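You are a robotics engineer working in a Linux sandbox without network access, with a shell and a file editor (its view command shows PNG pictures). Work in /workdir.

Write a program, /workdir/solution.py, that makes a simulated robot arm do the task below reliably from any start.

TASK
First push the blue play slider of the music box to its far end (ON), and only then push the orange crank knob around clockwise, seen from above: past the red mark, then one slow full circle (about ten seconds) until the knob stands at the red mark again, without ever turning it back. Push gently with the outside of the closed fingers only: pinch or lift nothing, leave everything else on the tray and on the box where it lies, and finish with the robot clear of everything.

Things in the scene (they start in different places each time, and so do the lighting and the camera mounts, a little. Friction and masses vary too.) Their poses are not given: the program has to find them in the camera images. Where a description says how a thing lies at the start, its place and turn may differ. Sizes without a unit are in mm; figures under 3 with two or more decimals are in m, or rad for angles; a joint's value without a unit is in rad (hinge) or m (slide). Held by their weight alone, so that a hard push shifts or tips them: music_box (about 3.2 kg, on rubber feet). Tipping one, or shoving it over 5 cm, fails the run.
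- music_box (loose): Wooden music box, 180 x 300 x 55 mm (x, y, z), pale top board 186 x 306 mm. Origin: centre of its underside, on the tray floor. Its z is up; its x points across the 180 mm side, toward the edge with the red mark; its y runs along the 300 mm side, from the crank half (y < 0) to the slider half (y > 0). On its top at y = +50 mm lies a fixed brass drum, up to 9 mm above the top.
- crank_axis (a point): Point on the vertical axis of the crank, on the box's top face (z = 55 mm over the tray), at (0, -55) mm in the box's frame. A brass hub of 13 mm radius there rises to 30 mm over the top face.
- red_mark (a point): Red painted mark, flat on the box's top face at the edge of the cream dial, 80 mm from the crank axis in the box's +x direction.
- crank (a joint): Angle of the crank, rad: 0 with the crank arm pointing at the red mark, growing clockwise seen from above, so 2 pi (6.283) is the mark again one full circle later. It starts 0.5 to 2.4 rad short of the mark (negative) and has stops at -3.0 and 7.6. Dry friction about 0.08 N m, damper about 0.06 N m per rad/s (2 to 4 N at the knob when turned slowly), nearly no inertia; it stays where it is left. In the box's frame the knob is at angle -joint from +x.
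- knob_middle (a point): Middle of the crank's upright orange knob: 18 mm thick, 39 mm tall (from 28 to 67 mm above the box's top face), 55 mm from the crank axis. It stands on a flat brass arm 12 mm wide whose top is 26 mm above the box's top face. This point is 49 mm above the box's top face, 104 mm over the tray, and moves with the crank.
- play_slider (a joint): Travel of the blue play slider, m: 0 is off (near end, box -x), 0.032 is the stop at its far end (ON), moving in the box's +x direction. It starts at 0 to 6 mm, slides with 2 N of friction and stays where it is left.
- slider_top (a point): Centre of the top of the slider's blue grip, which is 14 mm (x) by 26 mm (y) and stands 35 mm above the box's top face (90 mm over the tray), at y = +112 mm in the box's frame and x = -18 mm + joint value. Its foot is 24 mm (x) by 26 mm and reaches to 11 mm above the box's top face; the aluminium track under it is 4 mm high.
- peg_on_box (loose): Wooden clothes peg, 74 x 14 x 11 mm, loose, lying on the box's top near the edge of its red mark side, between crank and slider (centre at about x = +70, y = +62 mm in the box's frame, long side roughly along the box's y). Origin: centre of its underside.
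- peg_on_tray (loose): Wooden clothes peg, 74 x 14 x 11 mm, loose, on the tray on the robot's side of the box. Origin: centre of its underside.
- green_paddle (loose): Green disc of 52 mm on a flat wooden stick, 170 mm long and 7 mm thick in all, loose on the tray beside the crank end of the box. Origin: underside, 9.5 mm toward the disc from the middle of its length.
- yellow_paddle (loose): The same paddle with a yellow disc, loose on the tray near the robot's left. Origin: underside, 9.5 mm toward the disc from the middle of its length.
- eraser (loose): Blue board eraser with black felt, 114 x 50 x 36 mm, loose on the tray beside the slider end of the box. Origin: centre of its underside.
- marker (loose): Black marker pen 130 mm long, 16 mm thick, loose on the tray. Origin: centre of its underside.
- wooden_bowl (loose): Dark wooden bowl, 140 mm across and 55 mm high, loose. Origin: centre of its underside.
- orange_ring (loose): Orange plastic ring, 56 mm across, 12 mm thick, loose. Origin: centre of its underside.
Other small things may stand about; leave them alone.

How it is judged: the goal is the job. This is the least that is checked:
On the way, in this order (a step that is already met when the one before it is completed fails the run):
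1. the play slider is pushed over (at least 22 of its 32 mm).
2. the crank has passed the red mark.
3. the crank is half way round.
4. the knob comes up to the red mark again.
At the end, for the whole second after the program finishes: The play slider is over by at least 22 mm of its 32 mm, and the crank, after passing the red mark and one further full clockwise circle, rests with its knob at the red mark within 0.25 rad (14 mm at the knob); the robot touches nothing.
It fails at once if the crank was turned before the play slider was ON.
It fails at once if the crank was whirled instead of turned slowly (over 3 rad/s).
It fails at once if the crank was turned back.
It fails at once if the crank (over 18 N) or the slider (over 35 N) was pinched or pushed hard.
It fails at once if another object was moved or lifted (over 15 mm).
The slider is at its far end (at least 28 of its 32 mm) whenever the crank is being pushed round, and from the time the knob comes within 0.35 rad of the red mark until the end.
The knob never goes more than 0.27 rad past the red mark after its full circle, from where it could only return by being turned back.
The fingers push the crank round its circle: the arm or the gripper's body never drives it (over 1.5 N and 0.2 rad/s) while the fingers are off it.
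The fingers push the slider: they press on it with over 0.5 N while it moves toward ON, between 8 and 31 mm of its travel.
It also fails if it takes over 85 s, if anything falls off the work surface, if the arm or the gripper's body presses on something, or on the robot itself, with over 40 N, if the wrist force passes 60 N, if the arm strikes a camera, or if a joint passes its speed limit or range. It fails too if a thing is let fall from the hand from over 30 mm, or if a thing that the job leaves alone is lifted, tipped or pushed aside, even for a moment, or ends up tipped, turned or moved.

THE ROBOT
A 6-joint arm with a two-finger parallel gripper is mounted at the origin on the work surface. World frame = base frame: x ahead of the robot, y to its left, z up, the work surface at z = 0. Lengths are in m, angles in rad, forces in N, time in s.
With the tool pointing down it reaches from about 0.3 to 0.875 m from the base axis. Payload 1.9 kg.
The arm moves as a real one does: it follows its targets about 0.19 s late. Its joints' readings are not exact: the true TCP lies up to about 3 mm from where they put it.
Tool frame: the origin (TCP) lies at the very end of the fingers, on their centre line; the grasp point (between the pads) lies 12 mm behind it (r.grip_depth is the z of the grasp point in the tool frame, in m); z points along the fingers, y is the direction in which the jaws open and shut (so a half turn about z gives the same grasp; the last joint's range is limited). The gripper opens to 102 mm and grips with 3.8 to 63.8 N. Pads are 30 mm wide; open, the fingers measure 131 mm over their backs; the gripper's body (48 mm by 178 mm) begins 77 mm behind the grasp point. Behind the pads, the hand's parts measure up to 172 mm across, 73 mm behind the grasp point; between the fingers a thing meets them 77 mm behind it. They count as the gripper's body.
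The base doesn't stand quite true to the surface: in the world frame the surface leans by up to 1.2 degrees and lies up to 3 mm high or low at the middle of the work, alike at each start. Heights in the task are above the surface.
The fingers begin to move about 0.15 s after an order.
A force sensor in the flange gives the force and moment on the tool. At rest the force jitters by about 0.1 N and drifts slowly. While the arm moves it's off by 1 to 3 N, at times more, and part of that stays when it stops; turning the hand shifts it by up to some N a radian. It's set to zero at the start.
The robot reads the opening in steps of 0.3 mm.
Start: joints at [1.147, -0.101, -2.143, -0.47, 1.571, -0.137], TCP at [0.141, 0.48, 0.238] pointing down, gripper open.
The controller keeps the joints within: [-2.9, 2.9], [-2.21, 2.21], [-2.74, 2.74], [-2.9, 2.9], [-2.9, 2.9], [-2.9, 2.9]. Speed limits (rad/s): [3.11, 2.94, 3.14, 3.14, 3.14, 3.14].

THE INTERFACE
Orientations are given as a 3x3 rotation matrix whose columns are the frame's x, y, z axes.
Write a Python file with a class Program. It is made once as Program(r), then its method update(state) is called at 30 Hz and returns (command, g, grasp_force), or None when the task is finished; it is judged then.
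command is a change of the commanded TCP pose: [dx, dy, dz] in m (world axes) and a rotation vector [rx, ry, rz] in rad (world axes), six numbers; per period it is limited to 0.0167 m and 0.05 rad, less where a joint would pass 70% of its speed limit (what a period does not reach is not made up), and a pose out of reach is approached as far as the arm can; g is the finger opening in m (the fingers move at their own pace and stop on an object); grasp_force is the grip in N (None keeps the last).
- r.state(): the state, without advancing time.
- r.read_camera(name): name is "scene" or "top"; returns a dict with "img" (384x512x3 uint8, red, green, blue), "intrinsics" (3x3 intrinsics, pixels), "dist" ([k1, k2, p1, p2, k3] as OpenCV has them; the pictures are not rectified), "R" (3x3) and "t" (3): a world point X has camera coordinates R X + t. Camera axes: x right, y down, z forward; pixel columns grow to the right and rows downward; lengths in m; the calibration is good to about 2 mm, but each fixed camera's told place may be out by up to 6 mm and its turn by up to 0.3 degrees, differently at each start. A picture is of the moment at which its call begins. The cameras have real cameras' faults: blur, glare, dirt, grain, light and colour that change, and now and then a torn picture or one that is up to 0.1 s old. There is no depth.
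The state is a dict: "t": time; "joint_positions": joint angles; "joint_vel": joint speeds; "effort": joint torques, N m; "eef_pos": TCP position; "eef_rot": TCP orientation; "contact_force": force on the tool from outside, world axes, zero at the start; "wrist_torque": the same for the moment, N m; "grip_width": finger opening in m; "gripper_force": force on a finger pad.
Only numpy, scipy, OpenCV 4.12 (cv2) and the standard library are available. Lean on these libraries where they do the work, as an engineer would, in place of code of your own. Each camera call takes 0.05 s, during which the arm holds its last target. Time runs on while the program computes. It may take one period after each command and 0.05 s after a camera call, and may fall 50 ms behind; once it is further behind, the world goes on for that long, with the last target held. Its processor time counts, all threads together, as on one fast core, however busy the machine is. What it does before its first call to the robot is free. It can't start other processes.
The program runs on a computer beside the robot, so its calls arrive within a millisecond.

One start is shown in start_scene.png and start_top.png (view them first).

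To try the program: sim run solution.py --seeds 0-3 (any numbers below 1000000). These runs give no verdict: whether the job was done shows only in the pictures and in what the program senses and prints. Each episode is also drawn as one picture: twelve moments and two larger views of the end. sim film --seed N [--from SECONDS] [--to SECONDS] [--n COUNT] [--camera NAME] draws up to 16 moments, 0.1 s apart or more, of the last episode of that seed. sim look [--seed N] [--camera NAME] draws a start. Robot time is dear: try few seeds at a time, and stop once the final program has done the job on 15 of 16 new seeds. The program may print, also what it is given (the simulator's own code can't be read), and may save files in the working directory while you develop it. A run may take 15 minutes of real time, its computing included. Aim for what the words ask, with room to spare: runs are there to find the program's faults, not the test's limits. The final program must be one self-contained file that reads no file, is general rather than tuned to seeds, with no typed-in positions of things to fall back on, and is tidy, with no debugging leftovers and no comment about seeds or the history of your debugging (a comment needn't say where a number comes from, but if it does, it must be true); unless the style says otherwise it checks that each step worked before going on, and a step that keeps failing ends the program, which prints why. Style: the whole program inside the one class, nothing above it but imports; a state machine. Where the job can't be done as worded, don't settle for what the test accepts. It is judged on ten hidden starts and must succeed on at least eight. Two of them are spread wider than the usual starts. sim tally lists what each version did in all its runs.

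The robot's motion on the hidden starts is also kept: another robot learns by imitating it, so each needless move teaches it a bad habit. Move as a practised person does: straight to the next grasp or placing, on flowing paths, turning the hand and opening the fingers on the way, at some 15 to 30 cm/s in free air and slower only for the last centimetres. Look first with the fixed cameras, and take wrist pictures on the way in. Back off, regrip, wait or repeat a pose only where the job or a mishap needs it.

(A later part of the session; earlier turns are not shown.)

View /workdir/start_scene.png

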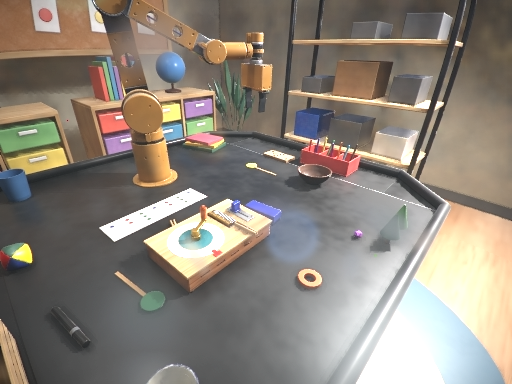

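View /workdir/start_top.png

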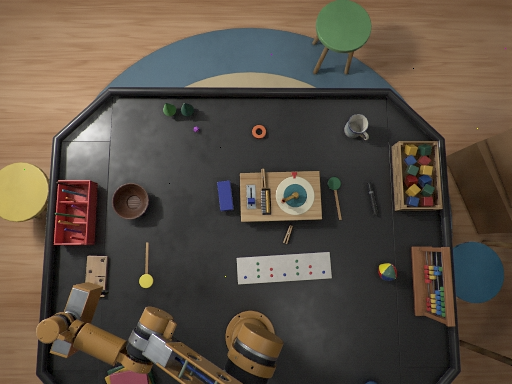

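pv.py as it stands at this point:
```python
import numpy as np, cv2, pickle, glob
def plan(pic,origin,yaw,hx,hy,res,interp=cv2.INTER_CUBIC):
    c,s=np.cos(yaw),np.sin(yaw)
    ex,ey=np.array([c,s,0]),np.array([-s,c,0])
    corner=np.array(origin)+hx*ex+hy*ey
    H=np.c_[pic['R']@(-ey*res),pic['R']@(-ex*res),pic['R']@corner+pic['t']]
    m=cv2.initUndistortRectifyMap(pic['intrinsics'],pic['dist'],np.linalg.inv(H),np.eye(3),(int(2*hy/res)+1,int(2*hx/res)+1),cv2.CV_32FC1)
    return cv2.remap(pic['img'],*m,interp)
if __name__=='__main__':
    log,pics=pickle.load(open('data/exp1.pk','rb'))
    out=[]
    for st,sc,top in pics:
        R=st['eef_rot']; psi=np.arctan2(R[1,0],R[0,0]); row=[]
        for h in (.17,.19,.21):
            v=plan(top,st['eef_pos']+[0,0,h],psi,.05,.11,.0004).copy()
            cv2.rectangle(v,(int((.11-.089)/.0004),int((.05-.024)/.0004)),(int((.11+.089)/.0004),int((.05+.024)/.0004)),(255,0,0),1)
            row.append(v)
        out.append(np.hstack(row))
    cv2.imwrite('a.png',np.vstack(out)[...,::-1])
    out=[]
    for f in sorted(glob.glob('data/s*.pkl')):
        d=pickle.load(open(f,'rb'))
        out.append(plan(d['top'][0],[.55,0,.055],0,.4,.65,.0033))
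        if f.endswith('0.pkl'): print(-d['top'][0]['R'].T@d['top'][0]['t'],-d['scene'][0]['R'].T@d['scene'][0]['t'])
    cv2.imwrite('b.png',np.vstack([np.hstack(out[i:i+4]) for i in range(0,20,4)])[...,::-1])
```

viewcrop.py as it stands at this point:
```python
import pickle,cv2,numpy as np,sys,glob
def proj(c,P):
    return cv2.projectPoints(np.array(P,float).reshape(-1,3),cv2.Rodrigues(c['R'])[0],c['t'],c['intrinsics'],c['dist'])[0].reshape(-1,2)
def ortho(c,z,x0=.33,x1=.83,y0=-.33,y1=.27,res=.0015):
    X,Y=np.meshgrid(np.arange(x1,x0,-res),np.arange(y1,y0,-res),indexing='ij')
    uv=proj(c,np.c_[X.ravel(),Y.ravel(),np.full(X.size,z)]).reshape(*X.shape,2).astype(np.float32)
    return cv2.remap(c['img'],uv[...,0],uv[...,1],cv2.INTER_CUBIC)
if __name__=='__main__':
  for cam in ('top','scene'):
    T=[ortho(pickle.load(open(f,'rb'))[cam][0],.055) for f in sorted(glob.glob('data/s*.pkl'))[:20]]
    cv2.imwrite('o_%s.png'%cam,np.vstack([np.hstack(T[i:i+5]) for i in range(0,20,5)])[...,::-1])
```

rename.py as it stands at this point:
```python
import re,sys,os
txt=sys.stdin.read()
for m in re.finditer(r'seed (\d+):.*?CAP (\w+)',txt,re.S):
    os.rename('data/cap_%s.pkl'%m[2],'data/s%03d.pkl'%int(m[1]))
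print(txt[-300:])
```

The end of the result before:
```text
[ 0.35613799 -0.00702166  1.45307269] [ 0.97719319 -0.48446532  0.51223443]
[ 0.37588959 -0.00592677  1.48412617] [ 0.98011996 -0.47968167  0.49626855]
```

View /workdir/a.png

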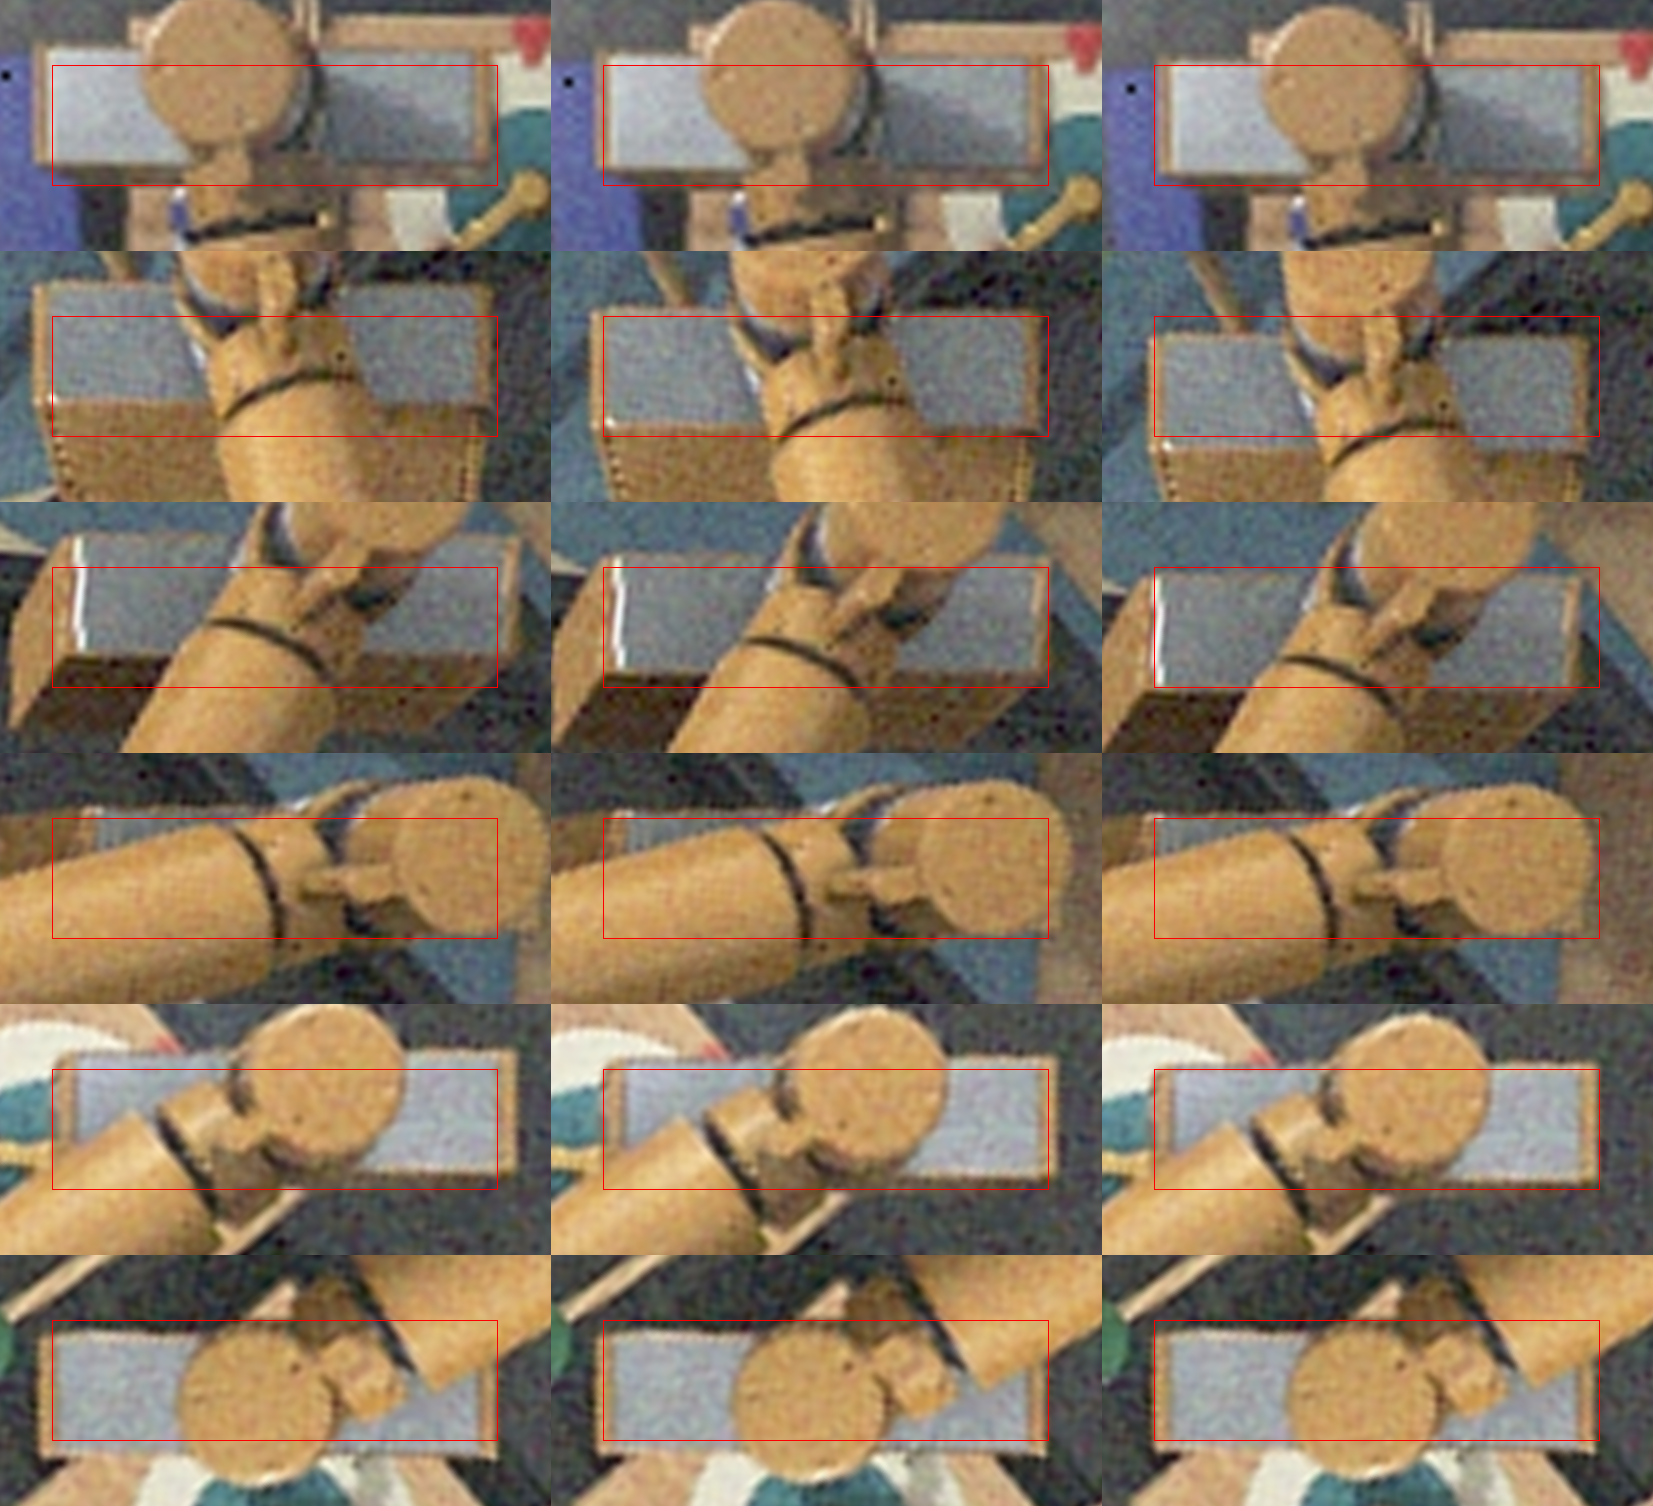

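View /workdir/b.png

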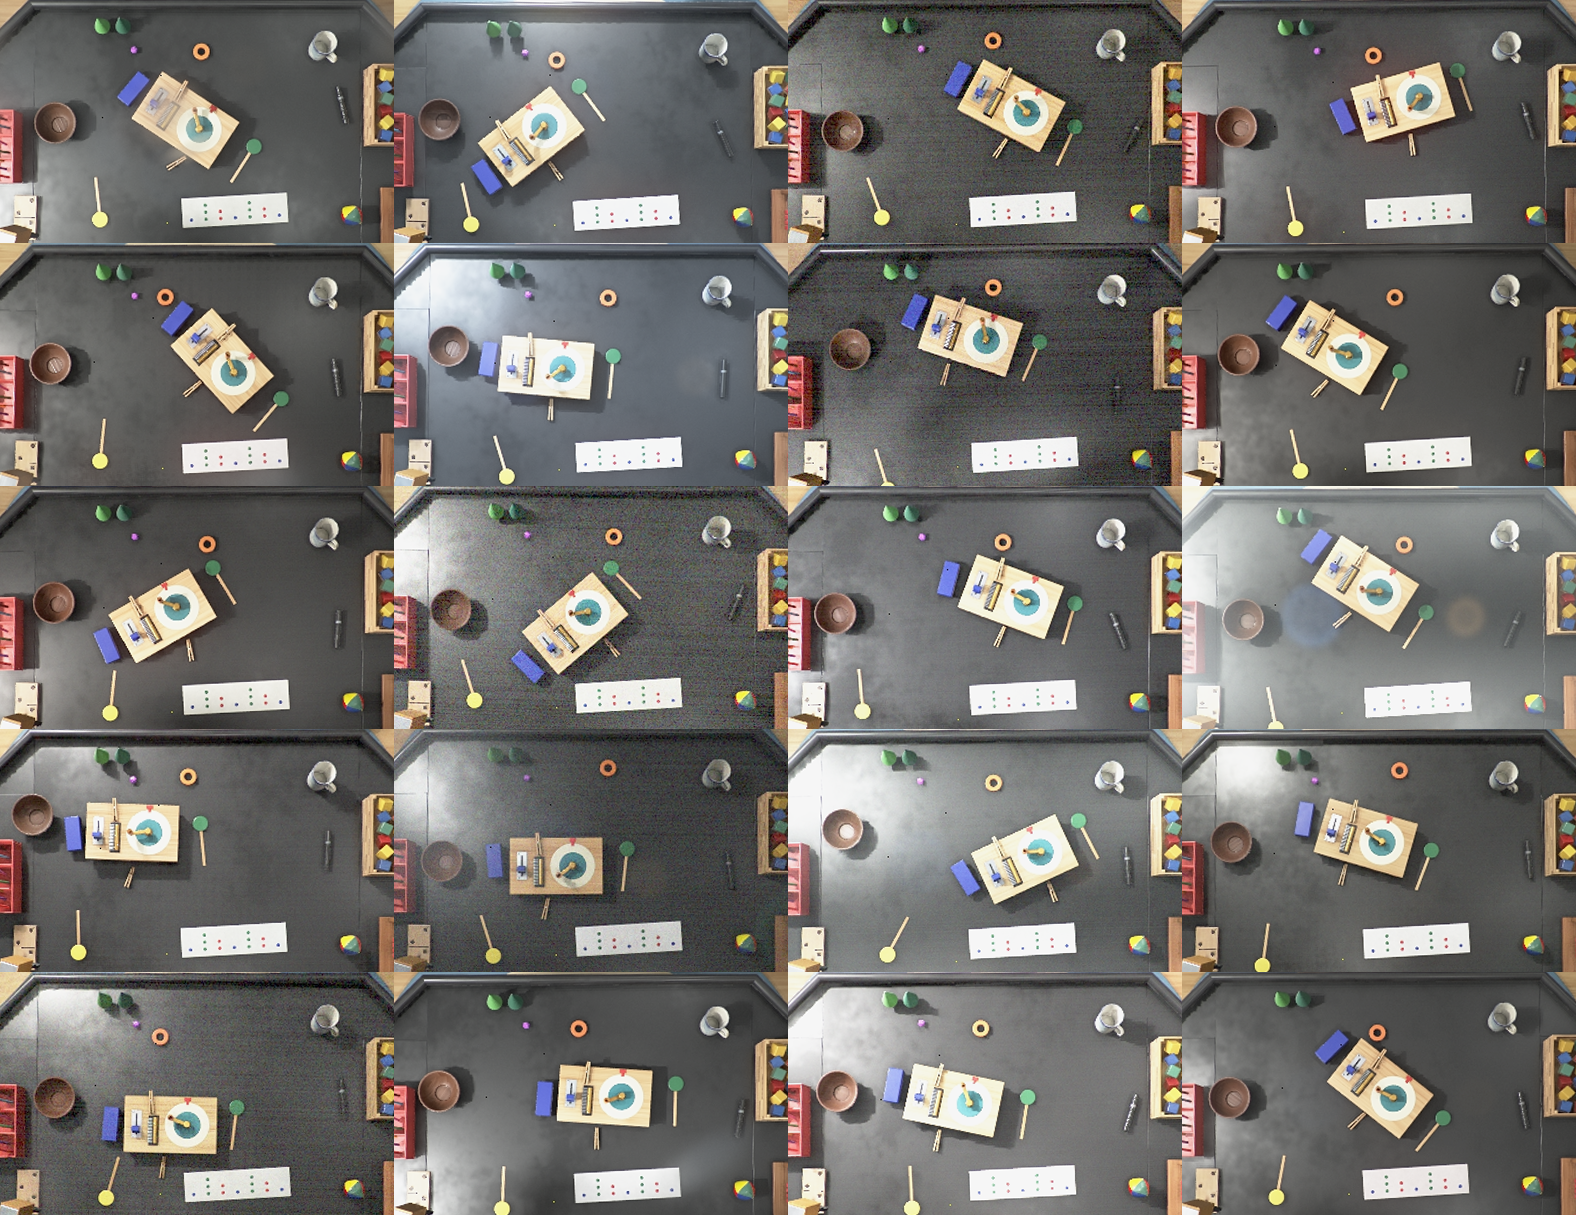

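```bash
cd /workdir; cat > perc.py <<'E'
import numpy as np, cv2, pickle, glob, time
from scipy import ndimage, optimize
from pv import plan
def turn(a): return np.array([[np.cos(a),-np.sin(a)],[np.sin(a),np.cos(a)]])
def colours(pic,xy,z):
    pts=np.concatenate([xy,np.broadcast_to(np.asarray(z,float)[...,None],xy.shape[:-1]+(1,))],-1)
    uv=cv2.projectPoints(pts.reshape(-1,3),cv2.Rodrigues(pic['R'])[0],pic['t'],pic['intrinsics'],pic['dist'])[0]
    return cv2.remap(pic['img'].astype(np.float32),uv.astype(np.float32),None,cv2.INTER_CUBIC).reshape(*xy.shape[:-1],3)
def coarse(pic):
    res=.004
    v=plan(pic,[.575,0,.055],0,.35,.6,res).astype(np.float32)
    r=np.hypot(*np.mgrid[-17:18,-17:18])*res
    disc=((r>.016)&(r<.040)).astype(np.float32); ring=((r>.050)&(r<.068)).astype(np.float32)
    k=disc/disc.sum()-ring/ring.sum()
    teal=cv2.filter2D((v[...,1]+v[...,2])/2-v[...,0],-1,k)
    dark=cv2.filter2D(v[...,0],-1,-k)
    sc=np.minimum(teal,dark)
    i,j=np.unravel_index(sc.argmax(),sc.shape)
    s2=sc.copy(); cv2.circle(s2,(j,i),15,0,-1)
    return np.array([.575+.35-i*res,.6-j*res]),sc.max(),s2.max()
def outline():
    a=np.linspace(-.085,.195,24); b=np.linspace(-.08,.08,14)
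    P=np.r_[np.c_[a*0+.093,a],np.c_[a*0-.093,a],np.c_[b,b*0+.208],np.c_[b,b*0-.098]]
    N=np.repeat([[1,0],[-1,0],[0,1],[0,-1.]],[24,24,14,14],0)
    return P,N
def edges(pic,c,yaw,P,N,z,w,reach):
    d=np.arange(-reach,reach+1e-6,.0005)
    col=colours(pic,c+(P[:,None]+d[:,None]*N[:,None])@turn(yaw).T,z)@w
    g=-ndimage.gaussian_filter1d(col,3,axis=1,order=1,mode='nearest')
    return d[g.argmax(1)],g.max(1)
def box(pic):
    c,s,s2=coarse(pic)
    P,N=outline()
    ys=np.arange(-np.pi,np.pi,.05)
    xy=np.array([np.array([P-.009*N,P+.009*N])@turn(y).T for y in ys])+c
    col=colours(pic,xy,.055)[...,0]
    yaw=ys[(col[:,0]-col[:,1]).mean(1).argmax()]
    a=np.arange(48)*np.pi/24; U=np.c_[np.cos(a),np.sin(a)]
    for reach in(.012,.006):
        d1,g1=edges(pic,c,yaw,P,N,.055,np.array([.5,.5,0]),reach)
        d2,g2=edges(pic,c,yaw,.044*U,U,.055,np.array([-1.,0,0]),reach)
        A1=np.c_[N,P[:,0]*N[:,1]-P[:,1]*N[:,0],np.ones(len(N))]
        f1=optimize.least_squares(lambda x:A1@x-d1,np.zeros(4),loss='cauchy',f_scale=.001)
        A2=np.c_[U,np.ones(len(U))]
        f2=optimize.least_squares(lambda x:A2@x-d2,np.zeros(3),loss='cauchy',f_scale=.001)
        c=c+turn(yaw)@f2.x[:2]; yaw+=f1.x[2]
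    return c,yaw,(s,s2,1e3*(f1.x[:2]-f2.x[:2]),1e3*f1.x[3],1e3*f2.x[2],np.mean(abs(f1.fun)<.002),np.mean(abs(f2.fun)<.002))
if __name__=='__main__':
    np.set_printoptions(precision=2,suppress=True,linewidth=200)
    out=[];B={}
    for f in sorted(glob.glob('data/s*.pkl')):
        d=pickle.load(open(f,'rb'))
        t=time.time(); rs=[box(p) for p in d['top']]; t=(time.time()-t)/len(rs)
        c,yaw,info=rs[0]
        print(f[6:9],c*1e3,'%.3f'%yaw,'sd',np.std([np.r_[r[0],r[1]] for r in rs],0)*1e3,np.hstack(info),'%.3f'%t)
        B[f]=(c,yaw)
        out.append(plan(d['top'][0],np.r_[c+turn(yaw)@[0,.055],.055],yaw,.11,.17,.00033).astype(float))
    pickle.dump(B,open('data/B.pk','wb'))
    cv2.imwrite('a.png',np.mean(out,0).astype(np.uint8)[...,::-1])
E
python perc.py
```

View /workdir/a.png

```text
000 [524.99  -6.7 ] -0.582 sd [0.04 0.03 0.17] [34.84 34.63 -0.85 -0.03 -0.1   0.46  1.    0.98] 0.052
001 [535.   155.59] 0.665 sd [0.06 0.05 0.32] [51.24 38.86  0.09 -0.89 -0.12 -0.25  1.    0.98] 0.060
002 [ 578.2  -135.56] -0.485 sd [0.06 0.05 0.45] [57.98 45.17 -1.76  0.6   0.72  0.38  1.    0.98] 0.045
003 [ 630.12 -130.88] 0.285 sd [0.04 0.01 0.3 ] [41.68 33.28 -0.21  0.99  0.19  0.2   0.99  0.96] 0.042
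004 [ 522.99 -119.59] -0.830 sd [0.05 0.03 0.2 ] [49.29 41.57 -1.57  0.08 -0.16 -0.09  1.    0.98] 0.029
005 [535.79  94.71] -0.091 sd [0.03 0.01 0.21] [64.06 21.72  0.2   0.22 -0.16 -0.44  0.99  0.98] 0.050
006 [629.89  -3.  ] -0.317 sd [0.07 0.02 0.12] [60.56 46.19 -1.9  -0.    0.19  0.31  0.97  0.96] 0.045
007 [579.53 100.15] -0.539 sd [0.01 0.   0.14] [50.28 38.79 -1.2  -0.68 -0.24  0.01  1.    0.98] 0.049
008 [551.77  67.24] 0.523 sd [0.07 0.05 0.44] [43.91 34.15 -0.9   0.93  0.18  0.03  0.99  0.96] 0.033
009 [534.32  11.35] 0.705 sd [0.03 0.02 0.53] [56.35 34.97  0.48  0.18  0.02 -0.12  0.99  0.98] 0.035
010 [ 567.44 -136.3 ] -0.355 sd [0.14 0.12 0.38] [61.82 33.12 -1.19  1.02  0.35 -0.35  1.    1.  ] 0.038
011 [600.78  -0.22] -0.565 sd [0.11 0.04 0.26] [46.5  28.94 -0.76  0.38 -0.11  0.06  0.97  0.96] 0.046
012 [609.14 160.18] -0.035 sd [0.06 0.01 0.39] [55.93 35.02  0.26  0.2  -0.36 -0.19  1.    0.96] 0.034
013 [499.95  61.48] -0.000 sd [0.04 0.03 0.51] [46.02 31.02 -0.32 -0.04 -0.11  0.73  0.99  0.98] 0.064
014 [ 544.72 -181.26] 0.435 sd [0.09 0.05 0.21] [60.75 36.46  0.89  0.95  0.47 -0.06  0.99  0.96] 0.041
015 [576.72  -8.48] -0.284 sd [0.   0.04 0.42] [51.95 28.74 -0.37  0.43 -0.31  0.25  0.99  1.  ] 0.037
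016 [446.01  33.92] -0.022 sd [0.04 0.07 0.14] [49.25 41.    0.38  0.15  0.27  0.27  1.    0.96] 0.034
017 [540.25 -98.9 ] -0.064 sd [0.04 0.05 0.28] [60.33 41.94 -0.98  0.5  -0.01 -0.25  0.97  0.96] 0.037
018 [516.44  51.11] -0.203 sd [0.06 0.02 0.52] [61.01 29.62  0.41  0.43 -0.04 -0.81  1.    0.98] 0.051
019 [534.39 -46.15] -0.667 sd [0.03 0.02 0.12] [49.09 38.51 -0.74 -0.16 -0.54  0.05  1.    0.98] 0.089
```

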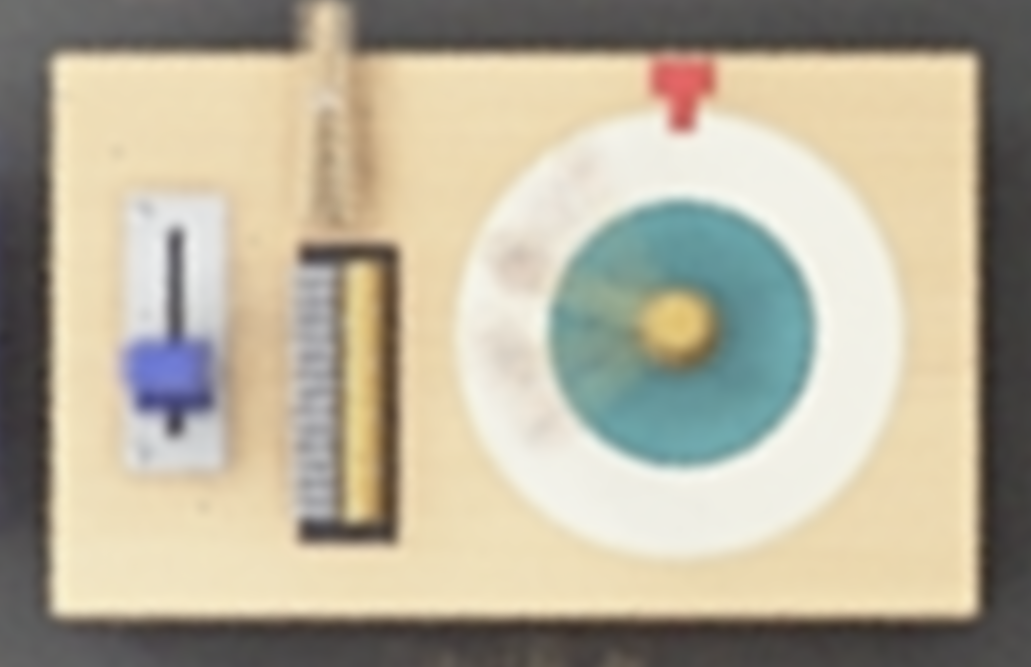

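```bash
cd /workdir; cat > kin.py <<'E'
import numpy as np
from scipy.optimize import brentq
H=np.array([15,10.]);r=9;R=55
kn=lambda a:R*np.array([np.cos(a),-np.sin(a)]); tg=lambda a:np.array([-np.sin(a),-np.cos(a)])
def centre(a,k,lead,out): return kn(a)*(1+out/R)-r*tg(a)-H*np.tanh(k*tg(a+lead))
def sim(k,lead,out,e,mu):
    S=np.arange(0,np.pi+.1,.02); A=[];C=[];N=[]
    for s in S:
        c=centre(s,k,lead,out)+e
        f=lambda a:np.linalg.norm(np.maximum(abs(kn(a)-c)-H,0))-r
        g=s+.7-np.arange(0,1.4,.05); v=[f(a) for a in g]; i=np.argmax(np.array(v)<0)
        a=brentq(f,g[i],g[i-1]); d=kn(a)-c; n=d-np.clip(d,-H,H); A.append(a);C.append(c);N.append(n/r)
    A,C,N=map(np.array,(A,C,N)); w=np.gradient(A,S); vf=np.gradient(C,S,axis=0); worst=0
    for a,n,wi,v in zip(A,N,w,vf):
        p=kn(a)-r*n; vk=wi*np.array([p[1],-p[0]]); tt=np.array([-n[1],n[0]])
        F=n+mu*np.tanh((v-vk)@tt/2)*tt
        tq=F@np.array([p[1],-p[0]])/R
        worst=max(worst,np.linalg.norm(F)/max(tq,.02))
    return worst,w.max(),w.min()
for k,lead,out in [(3,0,0),(2,0,0),(1.5,0,0),(3,.15,0),(3,.3,0),(2,.15,0),(2,.3,0),(3,0,2),(3,0,4),(2,0,2),(2,0,4),(3,0,-2),(3,-.15,0),(2,-.15,0)]:
    row=[]
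    for m in (0,3,5,7):
        rs=np.array([sim(k,lead,out,m*np.array([np.cos(b),np.sin(b)]),mu) for b in np.arange(0,6.28,.785 if m else 9) for mu in(.3,.9)])
        row.append('%5.1f/%4.1f w%.1f-%.1f'%(rs[::2,0].max(),rs[1::2,0].max(),rs[:,2].min(),rs[:,1].max()))
    print(k,lead,out,' | '.join(row))
E
python kin.py
```

```text
3 0 0   1.2/ 1.7 w0.9-1.1 |   1.3/ 2.3 w0.9-1.1 |   1.5/ 3.0 w0.8-1.2 |   1.9/ 8.8 w0.7-1.3
2 0 0   1.3/ 2.1 w0.9-1.1 |   1.5/ 2.9 w0.8-1.2 |   1.7/ 4.1 w0.8-1.2 |   2.1/10.0 w0.7-1.3
1.5 0 0   1.4/ 2.5 w0.9-1.2 |   1.6/ 3.6 w0.8-1.2 |   1.9/ 5.5 w0.7-1.3 |   2.3/14.4 w0.7-1.4
3 0.15 0   1.1/ 1.5 w0.9-1.0 |   1.3/ 2.0 w0.9-1.2 |   1.4/ 2.7 w0.8-1.3 |   1.9/ 6.9 w0.7-1.4
3 0.3 0   1.1/ 1.4 w0.9-1.1 |   1.2/ 1.8 w0.9-1.2 |   1.4/ 2.5 w0.8-1.3 |   1.8/ 4.6 w0.8-1.4
2 0.15 0   1.2/ 1.8 w0.9-1.1 |   1.4/ 2.5 w0.8-1.1 |   1.6/ 3.3 w0.8-1.2 |   1.9/ 6.3 w0.7-1.3
2 0.3 0   1.1/ 1.6 w0.9-1.1 |   1.3/ 2.2 w0.8-1.2 |   1.5/ 2.9 w0.8-1.3 |   1.8/ 4.7 w0.7-1.4
3 0 2   1.1/ 1.6 w0.9-1.1 |   1.2/ 1.9 w0.8-1.1 |   1.6/ 2.6 w0.7-1.2 |   5.1/67.0 w0.6-1.2
3 0 4   1.1/ 1.5 w0.9-1.1 |   1.3/ 1.7 w0.8-1.1 |   4.2/66.6 w0.6-1.2 |  52.2/67.3 w-0.2-1.2
2 0 2   1.2/ 1.9 w0.9-1.1 |   1.3/ 2.3 w0.8-1.2 |   1.5/ 2.9 w0.8-1.2 |   1.7/ 4.1 w0.6-1.3
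2 0 4   1.2/ 1.7 w0.9-1.1 |   1.3/ 2.0 w0.8-1.2 |   1.4/ 2.4 w0.6-1.2 |   3.4/63.6 w0.4-1.3
3 0 -2   1.3/ 2.0 w0.9-1.1 |   1.5/ 3.0 w0.9-1.2 |   1.9/ 5.8 w0.8-1.3 |   3.3/67.3 w0.8-1.4
3 -0.15 0   1.3/ 2.1 w1.0-1.1 |   1.4/ 2.7 w0.8-1.1 |   1.6/ 3.6 w0.7-1.2 |   2.1/ 8.2 w0.6-1.3
2 -0.15 0   1.4/ 2.6 w0.9-1.1 |   1.6/ 3.6 w0.9-1.2 |   1.9/ 5.7 w0.8-1.2 |   2.4/24.2 w0.7-1.3
```

```bash
cd /workdir; cat > solution.py <<'E'
import cv2
import numpy as np
from scipy import interpolate, ndimage, optimize
from scipy.spatial.transform import Rotation


class Program:
    """Switches the music box on, then pushes its crank round to the red mark."""

    PERIOD = 1 / 30
    LAG = 0.19

    BOX_TOP = 0.055
    BOARD_MIDDLE = np.array([0.0, 0.055])
    BOARD_HALF = np.array([0.093, 0.153])
    DISC_RADIUS = 0.044
    CRANK_RADIUS = 0.055
    KNOB_RADIUS = 0.009
    SLIDER_OFF = np.array([-0.018, 0.167])
    SLIDER_HALF = 0.007
    SLIDER_TRAVEL = 0.032

    TIP_HALF = np.array([0.015, 0.010])
    PLATE_HEIGHT = 0.197
    PLATE_HALF = np.array([0.023, 0.082])

    SLIDER_HEIGHT = 0.018
    KNOB_HEIGHT = 0.039
    HOP_HEIGHT = 0.095
    FREE_SPEED = 0.28
    ACCELERATION = 0.6
    CRANK_RATE = 2 * np.pi / 10
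    STOP_FORCE = 4.0

    def __init__(self, r):
        self.r = r
        self.state = r.state()
        self.position = np.array(self.state["eef_pos"])
        self.rotation = Rotation.from_matrix(self.state["eef_rot"])
        self.axis = self.yaw = self.crank = None
        self.camera_shift = np.zeros(2)
        self.step = self.look()

    def update(self, state):
        self.state = state
        while self.step is not None:
            try:
                position, rotation = next(self.step)
            except StopIteration as end:
                self.step = end.value() if end.value else None
                continue
            command = np.r_[position - self.position, (rotation * self.rotation.inv()).as_rotvec()]
            self.position, self.rotation = position, rotation
            return command, 0.0, 20.0
        return None

    def look(self):
        picture = self.r.read_camera("top")
        self.axis, self.yaw = self.find_box(picture)
        self.crank = self.find_crank(picture)
        print("box", self.axis, self.yaw, "crank", self.crank, "slider", self.find_slider(picture))
        yield self.position, self.rotation
        return self.reach_slider

    def reach_slider(self):
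        goal = self.world(self.behind_slider(-0.016), self.SLIDER_HEIGHT)
        above = goal + [0, 0, 0.10]
        yield from self.glide([above, above, goal])
        self.sight_hand()
        return self.push_slider

    def push_slider(self):
        ahead = np.r_[self.turn(self.yaw)[:, 0], 0]
        first, near = (self.world(self.behind_slider(x), self.SLIDER_HEIGHT) for x in (-0.004, self.SLIDER_TRAVEL - 0.005))
        yield from self.glide([first, near], speed=0.04, end_speed=0.01, acceleration=0.15)
        forces = []
        for _ in range(40):
            forces.append(-self.state["contact_force"] @ ahead)
            if len(forces) > 8 and np.mean(forces[-2:]) > np.median(forces[:8]) + self.STOP_FORCE:
                print("stop", self.state["t"], self.turn(-self.yaw) @ (self.state["eef_pos"][:2] - self.world(self.behind_slider(self.SLIDER_TRAVEL), 0)[:2]))
                return self.reach_knob
            yield self.position + ahead * 0.01 * self.PERIOD, self.rotation
        print("no stop")
        return self.reach_knob

    def reach_knob(self):
        back = self.position - 0.012 * np.r_[self.turn(self.yaw)[:, 0], 0]
        goal = self.world(self.behind_knob(self.crank - 0.25), self.KNOB_HEIGHT)
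        z = self.BOX_TOP + self.HOP_HEIGHT
        up, above = np.r_[back[:2], z], np.r_[goal[:2], z]
        yield from self.glide([back, up, up, above, above, above, goal])
        self.sight_hand()
        return self.turn_crank

    def turn_crank(self):
        start = self.crank - 0.25
        offset = self.position - self.world(self.behind_knob(start), self.KNOB_HEIGHT)
        for s in self.pace(2 * np.pi - start, self.CRANK_RATE, 0.0, 1.2):
            self.angle = start + s
            yield self.world(self.behind_knob(start + s), self.KNOB_HEIGHT) + offset * max(0, 1 - s / 0.15), self.rotation
        for _ in range(4):
            yield self.position, self.rotation
        return self.withdraw

    def withdraw(self):
        back = self.position + 0.015 * np.r_[self.turn(self.yaw)[:, 1], 0]
        goal = self.world([-0.16, -0.02], 0.15)
        goal[:2] *= max(1, 0.33 / np.linalg.norm(goal[:2]))
        up = np.r_[back[:2], goal[2] - 0.03]
        yield from self.glide([back, up, up, goal])
        for _ in range(4):
            yield self.position, self.rotation
        picture = self.r.read_camera("top")
        print("end", self.find_box(picture), "crank", self.find_crank(picture), "slider", self.find_slider(picture))

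    @staticmethod
    def turn(angle):
        return np.array([[np.cos(angle), -np.sin(angle)], [np.sin(angle), np.cos(angle)]])

    def world(self, xy, height):
        return np.r_[self.axis - self.camera_shift + self.turn(self.yaw) @ xy, self.BOX_TOP + height]

    def behind_slider(self, travel):
        return self.SLIDER_OFF + [travel - self.SLIDER_HALF - self.TIP_HALF[0], 0]

    def behind_knob(self, angle):
        outward, left = self.turn(-angle).T
        corner = self.TIP_HALF * np.tanh(2.5 * self.turn(-angle - 0.25)[:, 1])
        return (self.CRANK_RADIUS + 0.001) * outward + self.KNOB_RADIUS * left + corner

    def pace(self, length, speed, end_speed, acceleration):
        s = v = 0.0
        while s < length:
            v = min(speed, v + acceleration * self.PERIOD, np.sqrt(end_speed**2 + 1.4 * acceleration * (length - s)))
            s = min(length, s + v * self.PERIOD)
            yield s

    def glide(self, controls, speed=FREE_SPEED, end_speed=0.0, acceleration=ACCELERATION):
        curve = interpolate.BPoly(np.array([self.position, *controls])[:, None], [0, 1])
        u = np.linspace(0, 1, 200)
        arc = np.r_[0, np.linalg.norm(np.diff(curve(u), axis=0), axis=1).cumsum()]
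        start = self.rotation
        swing = (Rotation.from_euler("xz", [np.pi, self.yaw]) * start.inv()).as_rotvec()
        for s in self.pace(arc[-1], speed, end_speed, acceleration):
            share = np.sin(np.pi / 2 * min(1, s / (0.9 * arc[-1])))
            yield curve(np.interp(s, arc, u)), Rotation.from_rotvec(share * swing) * start

    @staticmethod
    def plan_view(picture, middle, yaw, half, cell):
        ex, ey = np.array([np.cos(yaw), np.sin(yaw), 0]), np.array([-np.sin(yaw), np.cos(yaw), 0])
        R, corner = picture["R"], middle - half[0] * ex - half[1] * ey
        to_camera = np.c_[R @ ey * cell, R @ ex * cell, R @ corner + picture["t"]]
        size = round(2 * half[1] / cell) + 1, round(2 * half[0] / cell) + 1
        maps = cv2.initUndistortRectifyMap(picture["intrinsics"], picture["dist"], np.linalg.inv(to_camera), np.eye(3), size, cv2.CV_32FC1)
        return cv2.remap(picture["img"], *maps, cv2.INTER_CUBIC).astype(np.float32)

    def colours(self, picture, axis, yaw, xy, height):
        flat = axis + xy.reshape(-1, 2) @ self.turn(yaw).T
        points = np.c_[flat, np.full(len(flat), self.BOX_TOP + height)]
        pixels = cv2.projectPoints(points, cv2.Rodrigues(picture["R"])[0], picture["t"], picture["intrinsics"], picture["dist"])[0]
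        return cv2.remap(picture["img"], pixels.astype(np.float32), None, cv2.INTER_CUBIC).reshape(*xy.shape[:-1], 3).astype(float)

    def find_box(self, picture):
        import perc
        return perc.box(picture)[:2]

    def find_crank(self, picture):
        angles = np.arange(-np.pi, np.pi, 0.01)
        radii = np.linspace(0.020, 0.040, 6)
        xy = radii[:, None, None] * np.c_[np.cos(angles), -np.sin(angles)]
        rgb = self.colours(picture, self.axis, self.yaw, xy, 0.026).mean(0)
        brass = ndimage.gaussian_filter1d(rgb[:, 0] - rgb[:, 2], 12, mode="wrap")
        return angles[brass.argmax()]

    def find_slider(self, picture):
        travels = np.arange(-0.015, 0.047, 0.0005)
        xy = self.SLIDER_OFF + np.stack(np.meshgrid(travels, np.linspace(-0.009, 0.009, 5)), -1)
        rgb = self.colours(picture, self.axis, self.yaw, xy, 0.035).mean(0)
        blue = ndimage.gaussian_filter1d(rgb[:, 2] - rgb[:, 0], 8)
        return travels[blue.argmax()]

    def sight_hand(self):
        shifts = []
        for _ in range(3):
            state = self.r.state()
            shifts.append(self.find_hand(self.r.read_camera("top"), state))
        print("hand", np.round(np.array(shifts) * 1e3, 1).tolist())
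        self.camera_shift = np.median(shifts, axis=0)

    def find_hand(self, picture, state):
        cell = 0.0005
        R = state["eef_rot"]
        heading = np.arctan2(R[1, 0], R[0, 0])
        view = self.plan_view(picture, state["eef_pos"] - self.PLATE_HEIGHT * R[:, 2], heading, (0.045, 0.105), cell)
        x, y = np.linspace(-0.045, 0.045, view.shape[0]), np.linspace(-0.105, 0.105, view.shape[1])
        shifts = np.arange(-0.016, 0.016, cell / 2)
        tan = ndimage.gaussian_filter1d((view[..., 0] - view[..., 2])[abs(x) < 0.009].mean(0), 3, order=1)
        dy = shifts[sum(np.maximum(0, s * np.interp(shifts + s * self.PLATE_HALF[1], y, tan)) for s in (1, -1)).argmax()]
        score = 0
        for s in (1, -1):
            edge = np.linalg.norm(ndimage.gaussian_filter1d(view[:, abs(y - dy - s * 0.066) < 0.011].mean(1), 3, axis=0, order=1), axis=1)
            score = score + np.sqrt(np.interp(shifts + self.PLATE_HALF[0], x, edge) * np.interp(shifts - self.PLATE_HALF[0], x, edge))
        return self.turn(heading) @ [shifts[score.argmax()], dy]
E
cat > devtail.py <<'E'

import pickle, zlib
Base=Program
class Spy:
    def __init__(s,r,o): s.r=r; s.o=o; s.pics=[]
    def state(s): return s.r.state()
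    def read_camera(s,n):
        st=s.r.state(); p=s.r.read_camera(n); s.pics.append((n,s.o.name(),st,p)); return p
class Program(Base):
    def __init__(s,r):
        s.log=[]; s.k=0
        Base.__init__(s,Spy(r,s))
    def name(s): return s.step.__name__ if s.step else 'end'
    def update(s,st):
        s.k+=1
        if EXTRA and s.name() in('turn_crank',) and s.k%EXTRA==0: s.r.read_camera('scene')
        if EXTRA and s.k==1: s.r.read_camera('scene')
        c=Base.update(s,st)
        s.log.append((s.name(),st,s.position.copy(),getattr(s,'angle',0),None if s.axis is None else (s.axis.copy(),s.yaw,s.camera_shift.copy())))
        if c is None:
            n='%08x'%zlib.crc32(s.r.pics[0][3]['t'].tobytes())
            pickle.dump((s.log,s.r.pics),open('/workdir/data/run_%s.pk'%n,'wb')); print('CAP',n)
        return c
E
cat > dev.sh <<'E'
#!/bin/bash
# dev.sh seeds extra
{ cat solution.py; echo "EXTRA=${2:-0}"; cat devtail.py; cat ${3:-/dev/null}; } > dev.py
sim run dev.py --seeds $1 | tee last.txt
python - <<'P'
import re,os
for blk in re.split(r'(?m)^(?=seed \d+: )',open('last.txt').read()):
    m=re.match(r'seed (\d+):.*?CAP (\w+)',blk,re.S)
    if m: os.rename('data/run_%s.pk'%m[2],'data/r%04d.pk'%int(m[1]))
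P
E
chmod +x dev.sh
python - <<'E'
import re
s=open('solution.py').read()
s=s.replace('''        import perc
        return perc.box(picture)[:2]
''','''        outline, normals = self.board_outline()
        cell, middle, half = 0.004, np.array([0.55, 0.0]), np.array([0.35, 0.62])
        view = self.plan_view(picture, np.r_[middle, self.BOX_TOP], 0.0, half, cell)
        radius = np.hypot(*np.mgrid[-17:18, -17:18]) * cell
        disc, dial = (radius > 0.016) & (radius < 0.040), (radius > 0.050) & (radius < 0.068)
        kernel = disc / disc.sum() - dial / dial.sum()
        score = np.minimum(cv2.filter2D(view @ np.float32([-1, 0.5, 0.5]), -1, kernel), cv2.filter2D(view[..., 0], -1, -kernel))
        peaks = np.argwhere(score == ndimage.maximum_filter(score, 15))
        peaks = peaks[np.argsort(-score[tuple(peaks.T)])[:4]]
        yaws = np.arange(-np.pi, np.pi, 0.06)
        probes = np.array([[outline - 0.009 * normals, outline + 0.009 * normals] @ self.turn(a).T for a in yaws])
        guesses = []
        for axis in middle - half + peaks * cell:
            red = self.colours(picture, axis, 0.0, probes, 0.0)[..., 0]
            contrast = np.clip(red[:, 0] - red[:, 1], -60, 60).mean(1)
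            guesses.append((contrast.max(), yaws[contrast.argmax()], axis))
        _, yaw, axis = max(guesses, key=lambda guess: guess[0])

        spokes = np.array([self.turn(a)[:, 0] for a in np.arange(48) * np.pi / 24])
        lever = outline[:, 0] * normals[:, 1] - outline[:, 1] * normals[:, 0]
        for reach in (0.012, 0.006):
            board, board_share = self.fit_edges(picture, axis, yaw, outline, normals, [0.5, 0.5, 0], reach, np.c_[normals, lever])
            rim, rim_share = self.fit_edges(picture, axis, yaw, self.DISC_RADIUS * spokes, spokes, [-1, 0, 0], reach, spokes)
            axis, yaw = axis + self.turn(yaw) @ rim[:2], yaw + board[2]
        return (axis, yaw) if min(board_share, rim_share) > 0.7 else None

    def board_outline(self):
        along = np.linspace(-0.88, 0.88, 18)[:, None]
        sides = np.array([[1, 0], [0, 1], [-1, 0], [0, -1]])
        points = np.concatenate([n + along * n[::-1] for n in sides])
        return self.BOARD_MIDDLE + points * self.BOARD_HALF, np.repeat(sides, len(along), axis=0)

    def fit_edges(self, picture, axis, yaw, points, normals, weights, reach, model):
        steps = np.arange(-reach, reach, 0.0005)
        profiles = self.colours(picture, axis, yaw, points[:, None] + steps[:, None] * normals[:, None], 0.0) @ weights
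        found = steps[ndimage.gaussian_filter1d(profiles, 3, axis=1, order=1, mode="nearest").argmin(1)]
        model = np.c_[model, np.ones(len(found))]
        fit = optimize.least_squares(lambda p: model @ p - found, np.zeros(model.shape[1]), loss="cauchy", f_scale=0.001)
        return fit.x, np.mean(abs(fit.fun) < 0.002)
''')
open('solution.py','w').write(s)
E
cat > off.py <<'E'
import pickle,glob,time,numpy as np
from solution import Program
np.set_printoptions(precision=4,suppress=True,linewidth=200)
B=pickle.load(open('data/B.pk','rb'))
for f in sorted(glob.glob('data/s*.pkl')):
    d=pickle.load(open(f,'rb'))
    class R: state=lambda s:d['state']
    P=Program(R()); o=[]
    for p in d['top'][:3]:
        t=time.time(); P.axis,P.yaw=P.find_box(p); o.append((P.find_crank(p),P.find_slider(p))); t=time.time()-t
    print(f,(P.axis-B[f][0])*1e3,'%.4f'%(P.yaw-B[f][1]),np.array(o).T.ravel(),'%.3f'%t)
E
python off.py
```

```text
data/s000.pkl [-0.0194  0.0679] -0.0003 [-0.8816 -0.8916 -0.8716  0.0035  0.0035  0.0035] 0.052
data/s001.pkl [ 0.0209 -0.1206] 0.0008 [-1.8116 -1.8216 -1.8116  0.003   0.0025  0.003 ] 0.051
data/s002.pkl [0.0962 0.1408] -0.0001 [-1.2916 -1.2916 -1.2916  0.002   0.0025  0.002 ] 0.040
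data/s003.pkl [-0.1379 -0.0229] -0.0032 [-2.1916 -2.1916 -2.1916  0.0025  0.0025  0.0025] 0.038
data/s004.pkl [ 0.0416 -0.0573] -0.0009 [-1.2816 -1.2916 -1.2916  0.      0.      0.    ] 0.039
data/s005.pkl [0.0549 0.0066] 0.0004 [-2.3016 -2.3016 -2.2916  0.0005  0.001   0.0025] 0.079
data/s006.pkl [-0.201  -0.0013] 0.0007 [-0.5516 -0.5316 -0.5316  0.002   0.0015  0.002 ] 0.041
data/s007.pkl [ 0.0064 -0.0112] 0.0000 [-1.8516 -1.8516 -1.8516  0.004   0.0035  0.004 ] 0.051
data/s008.pkl [-0.1816  0.0193] 0.0008 [-0.7716 -0.7716 -0.7616  0.0005  0.0005  0.001 ] 0.047
data/s009.pkl [-0.0471 -0.0439] 0.0011 [-1.0316 -1.0216 -1.0316  0.0065  0.0045  0.0055] 0.055
data/s010.pkl [-0.0099 -0.0146] -0.0004 [-1.4316 -1.4316 -1.4316 -0.002  -0.0015 -0.0025] 0.040
data/s011.pkl [-0.2869 -0.1032] 0.0007 [-2.1316 -2.1316 -2.1316  0.0045  0.0045  0.0055] 0.058
data/s012.pkl [-0.0423  0.0663] -0.0006 [-1.7316 -1.7216 -1.7316  0.001   0.001   0.0005] 0.063
data/s013.pkl [0.0648 0.0246] 0.0011 [-2.2416 -2.2416 -2.2416  0.006   0.006   0.0065] 0.081
data/s014.pkl [0.256  0.1514] -0.0004 [-1.1716 -1.1816 -1.1816  0.0055  0.0055  0.0055] 0.048
data/s015.pkl [0.0039 0.0781] 0.0004 [-1.3216 -1.3216 -1.3216  0.     -0.0005  0.    ] 0.064
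data/s016.pkl [-0.0807 -0.0342] 0.0003 [-1.2316 -1.2216 -1.2216  0.001   0.0015  0.002 ] 0.055
data/s017.pkl [-0.0746 -0.0776] 0.0008 [-1.9916 -1.9916 -1.9916  0.002   0.002   0.002 ] 0.078
data/s018.pkl [-0.1108  0.0404] 0.0007 [-0.5516 -0.5516 -0.5516  0.0035  0.003   0.003 ] 0.053
data/s019.pkl [0.0483 0.0299] -0.0006 [-1.8116 -1.8116 -1.8116  0.0025  0.0025  0.0025] 0.074
```

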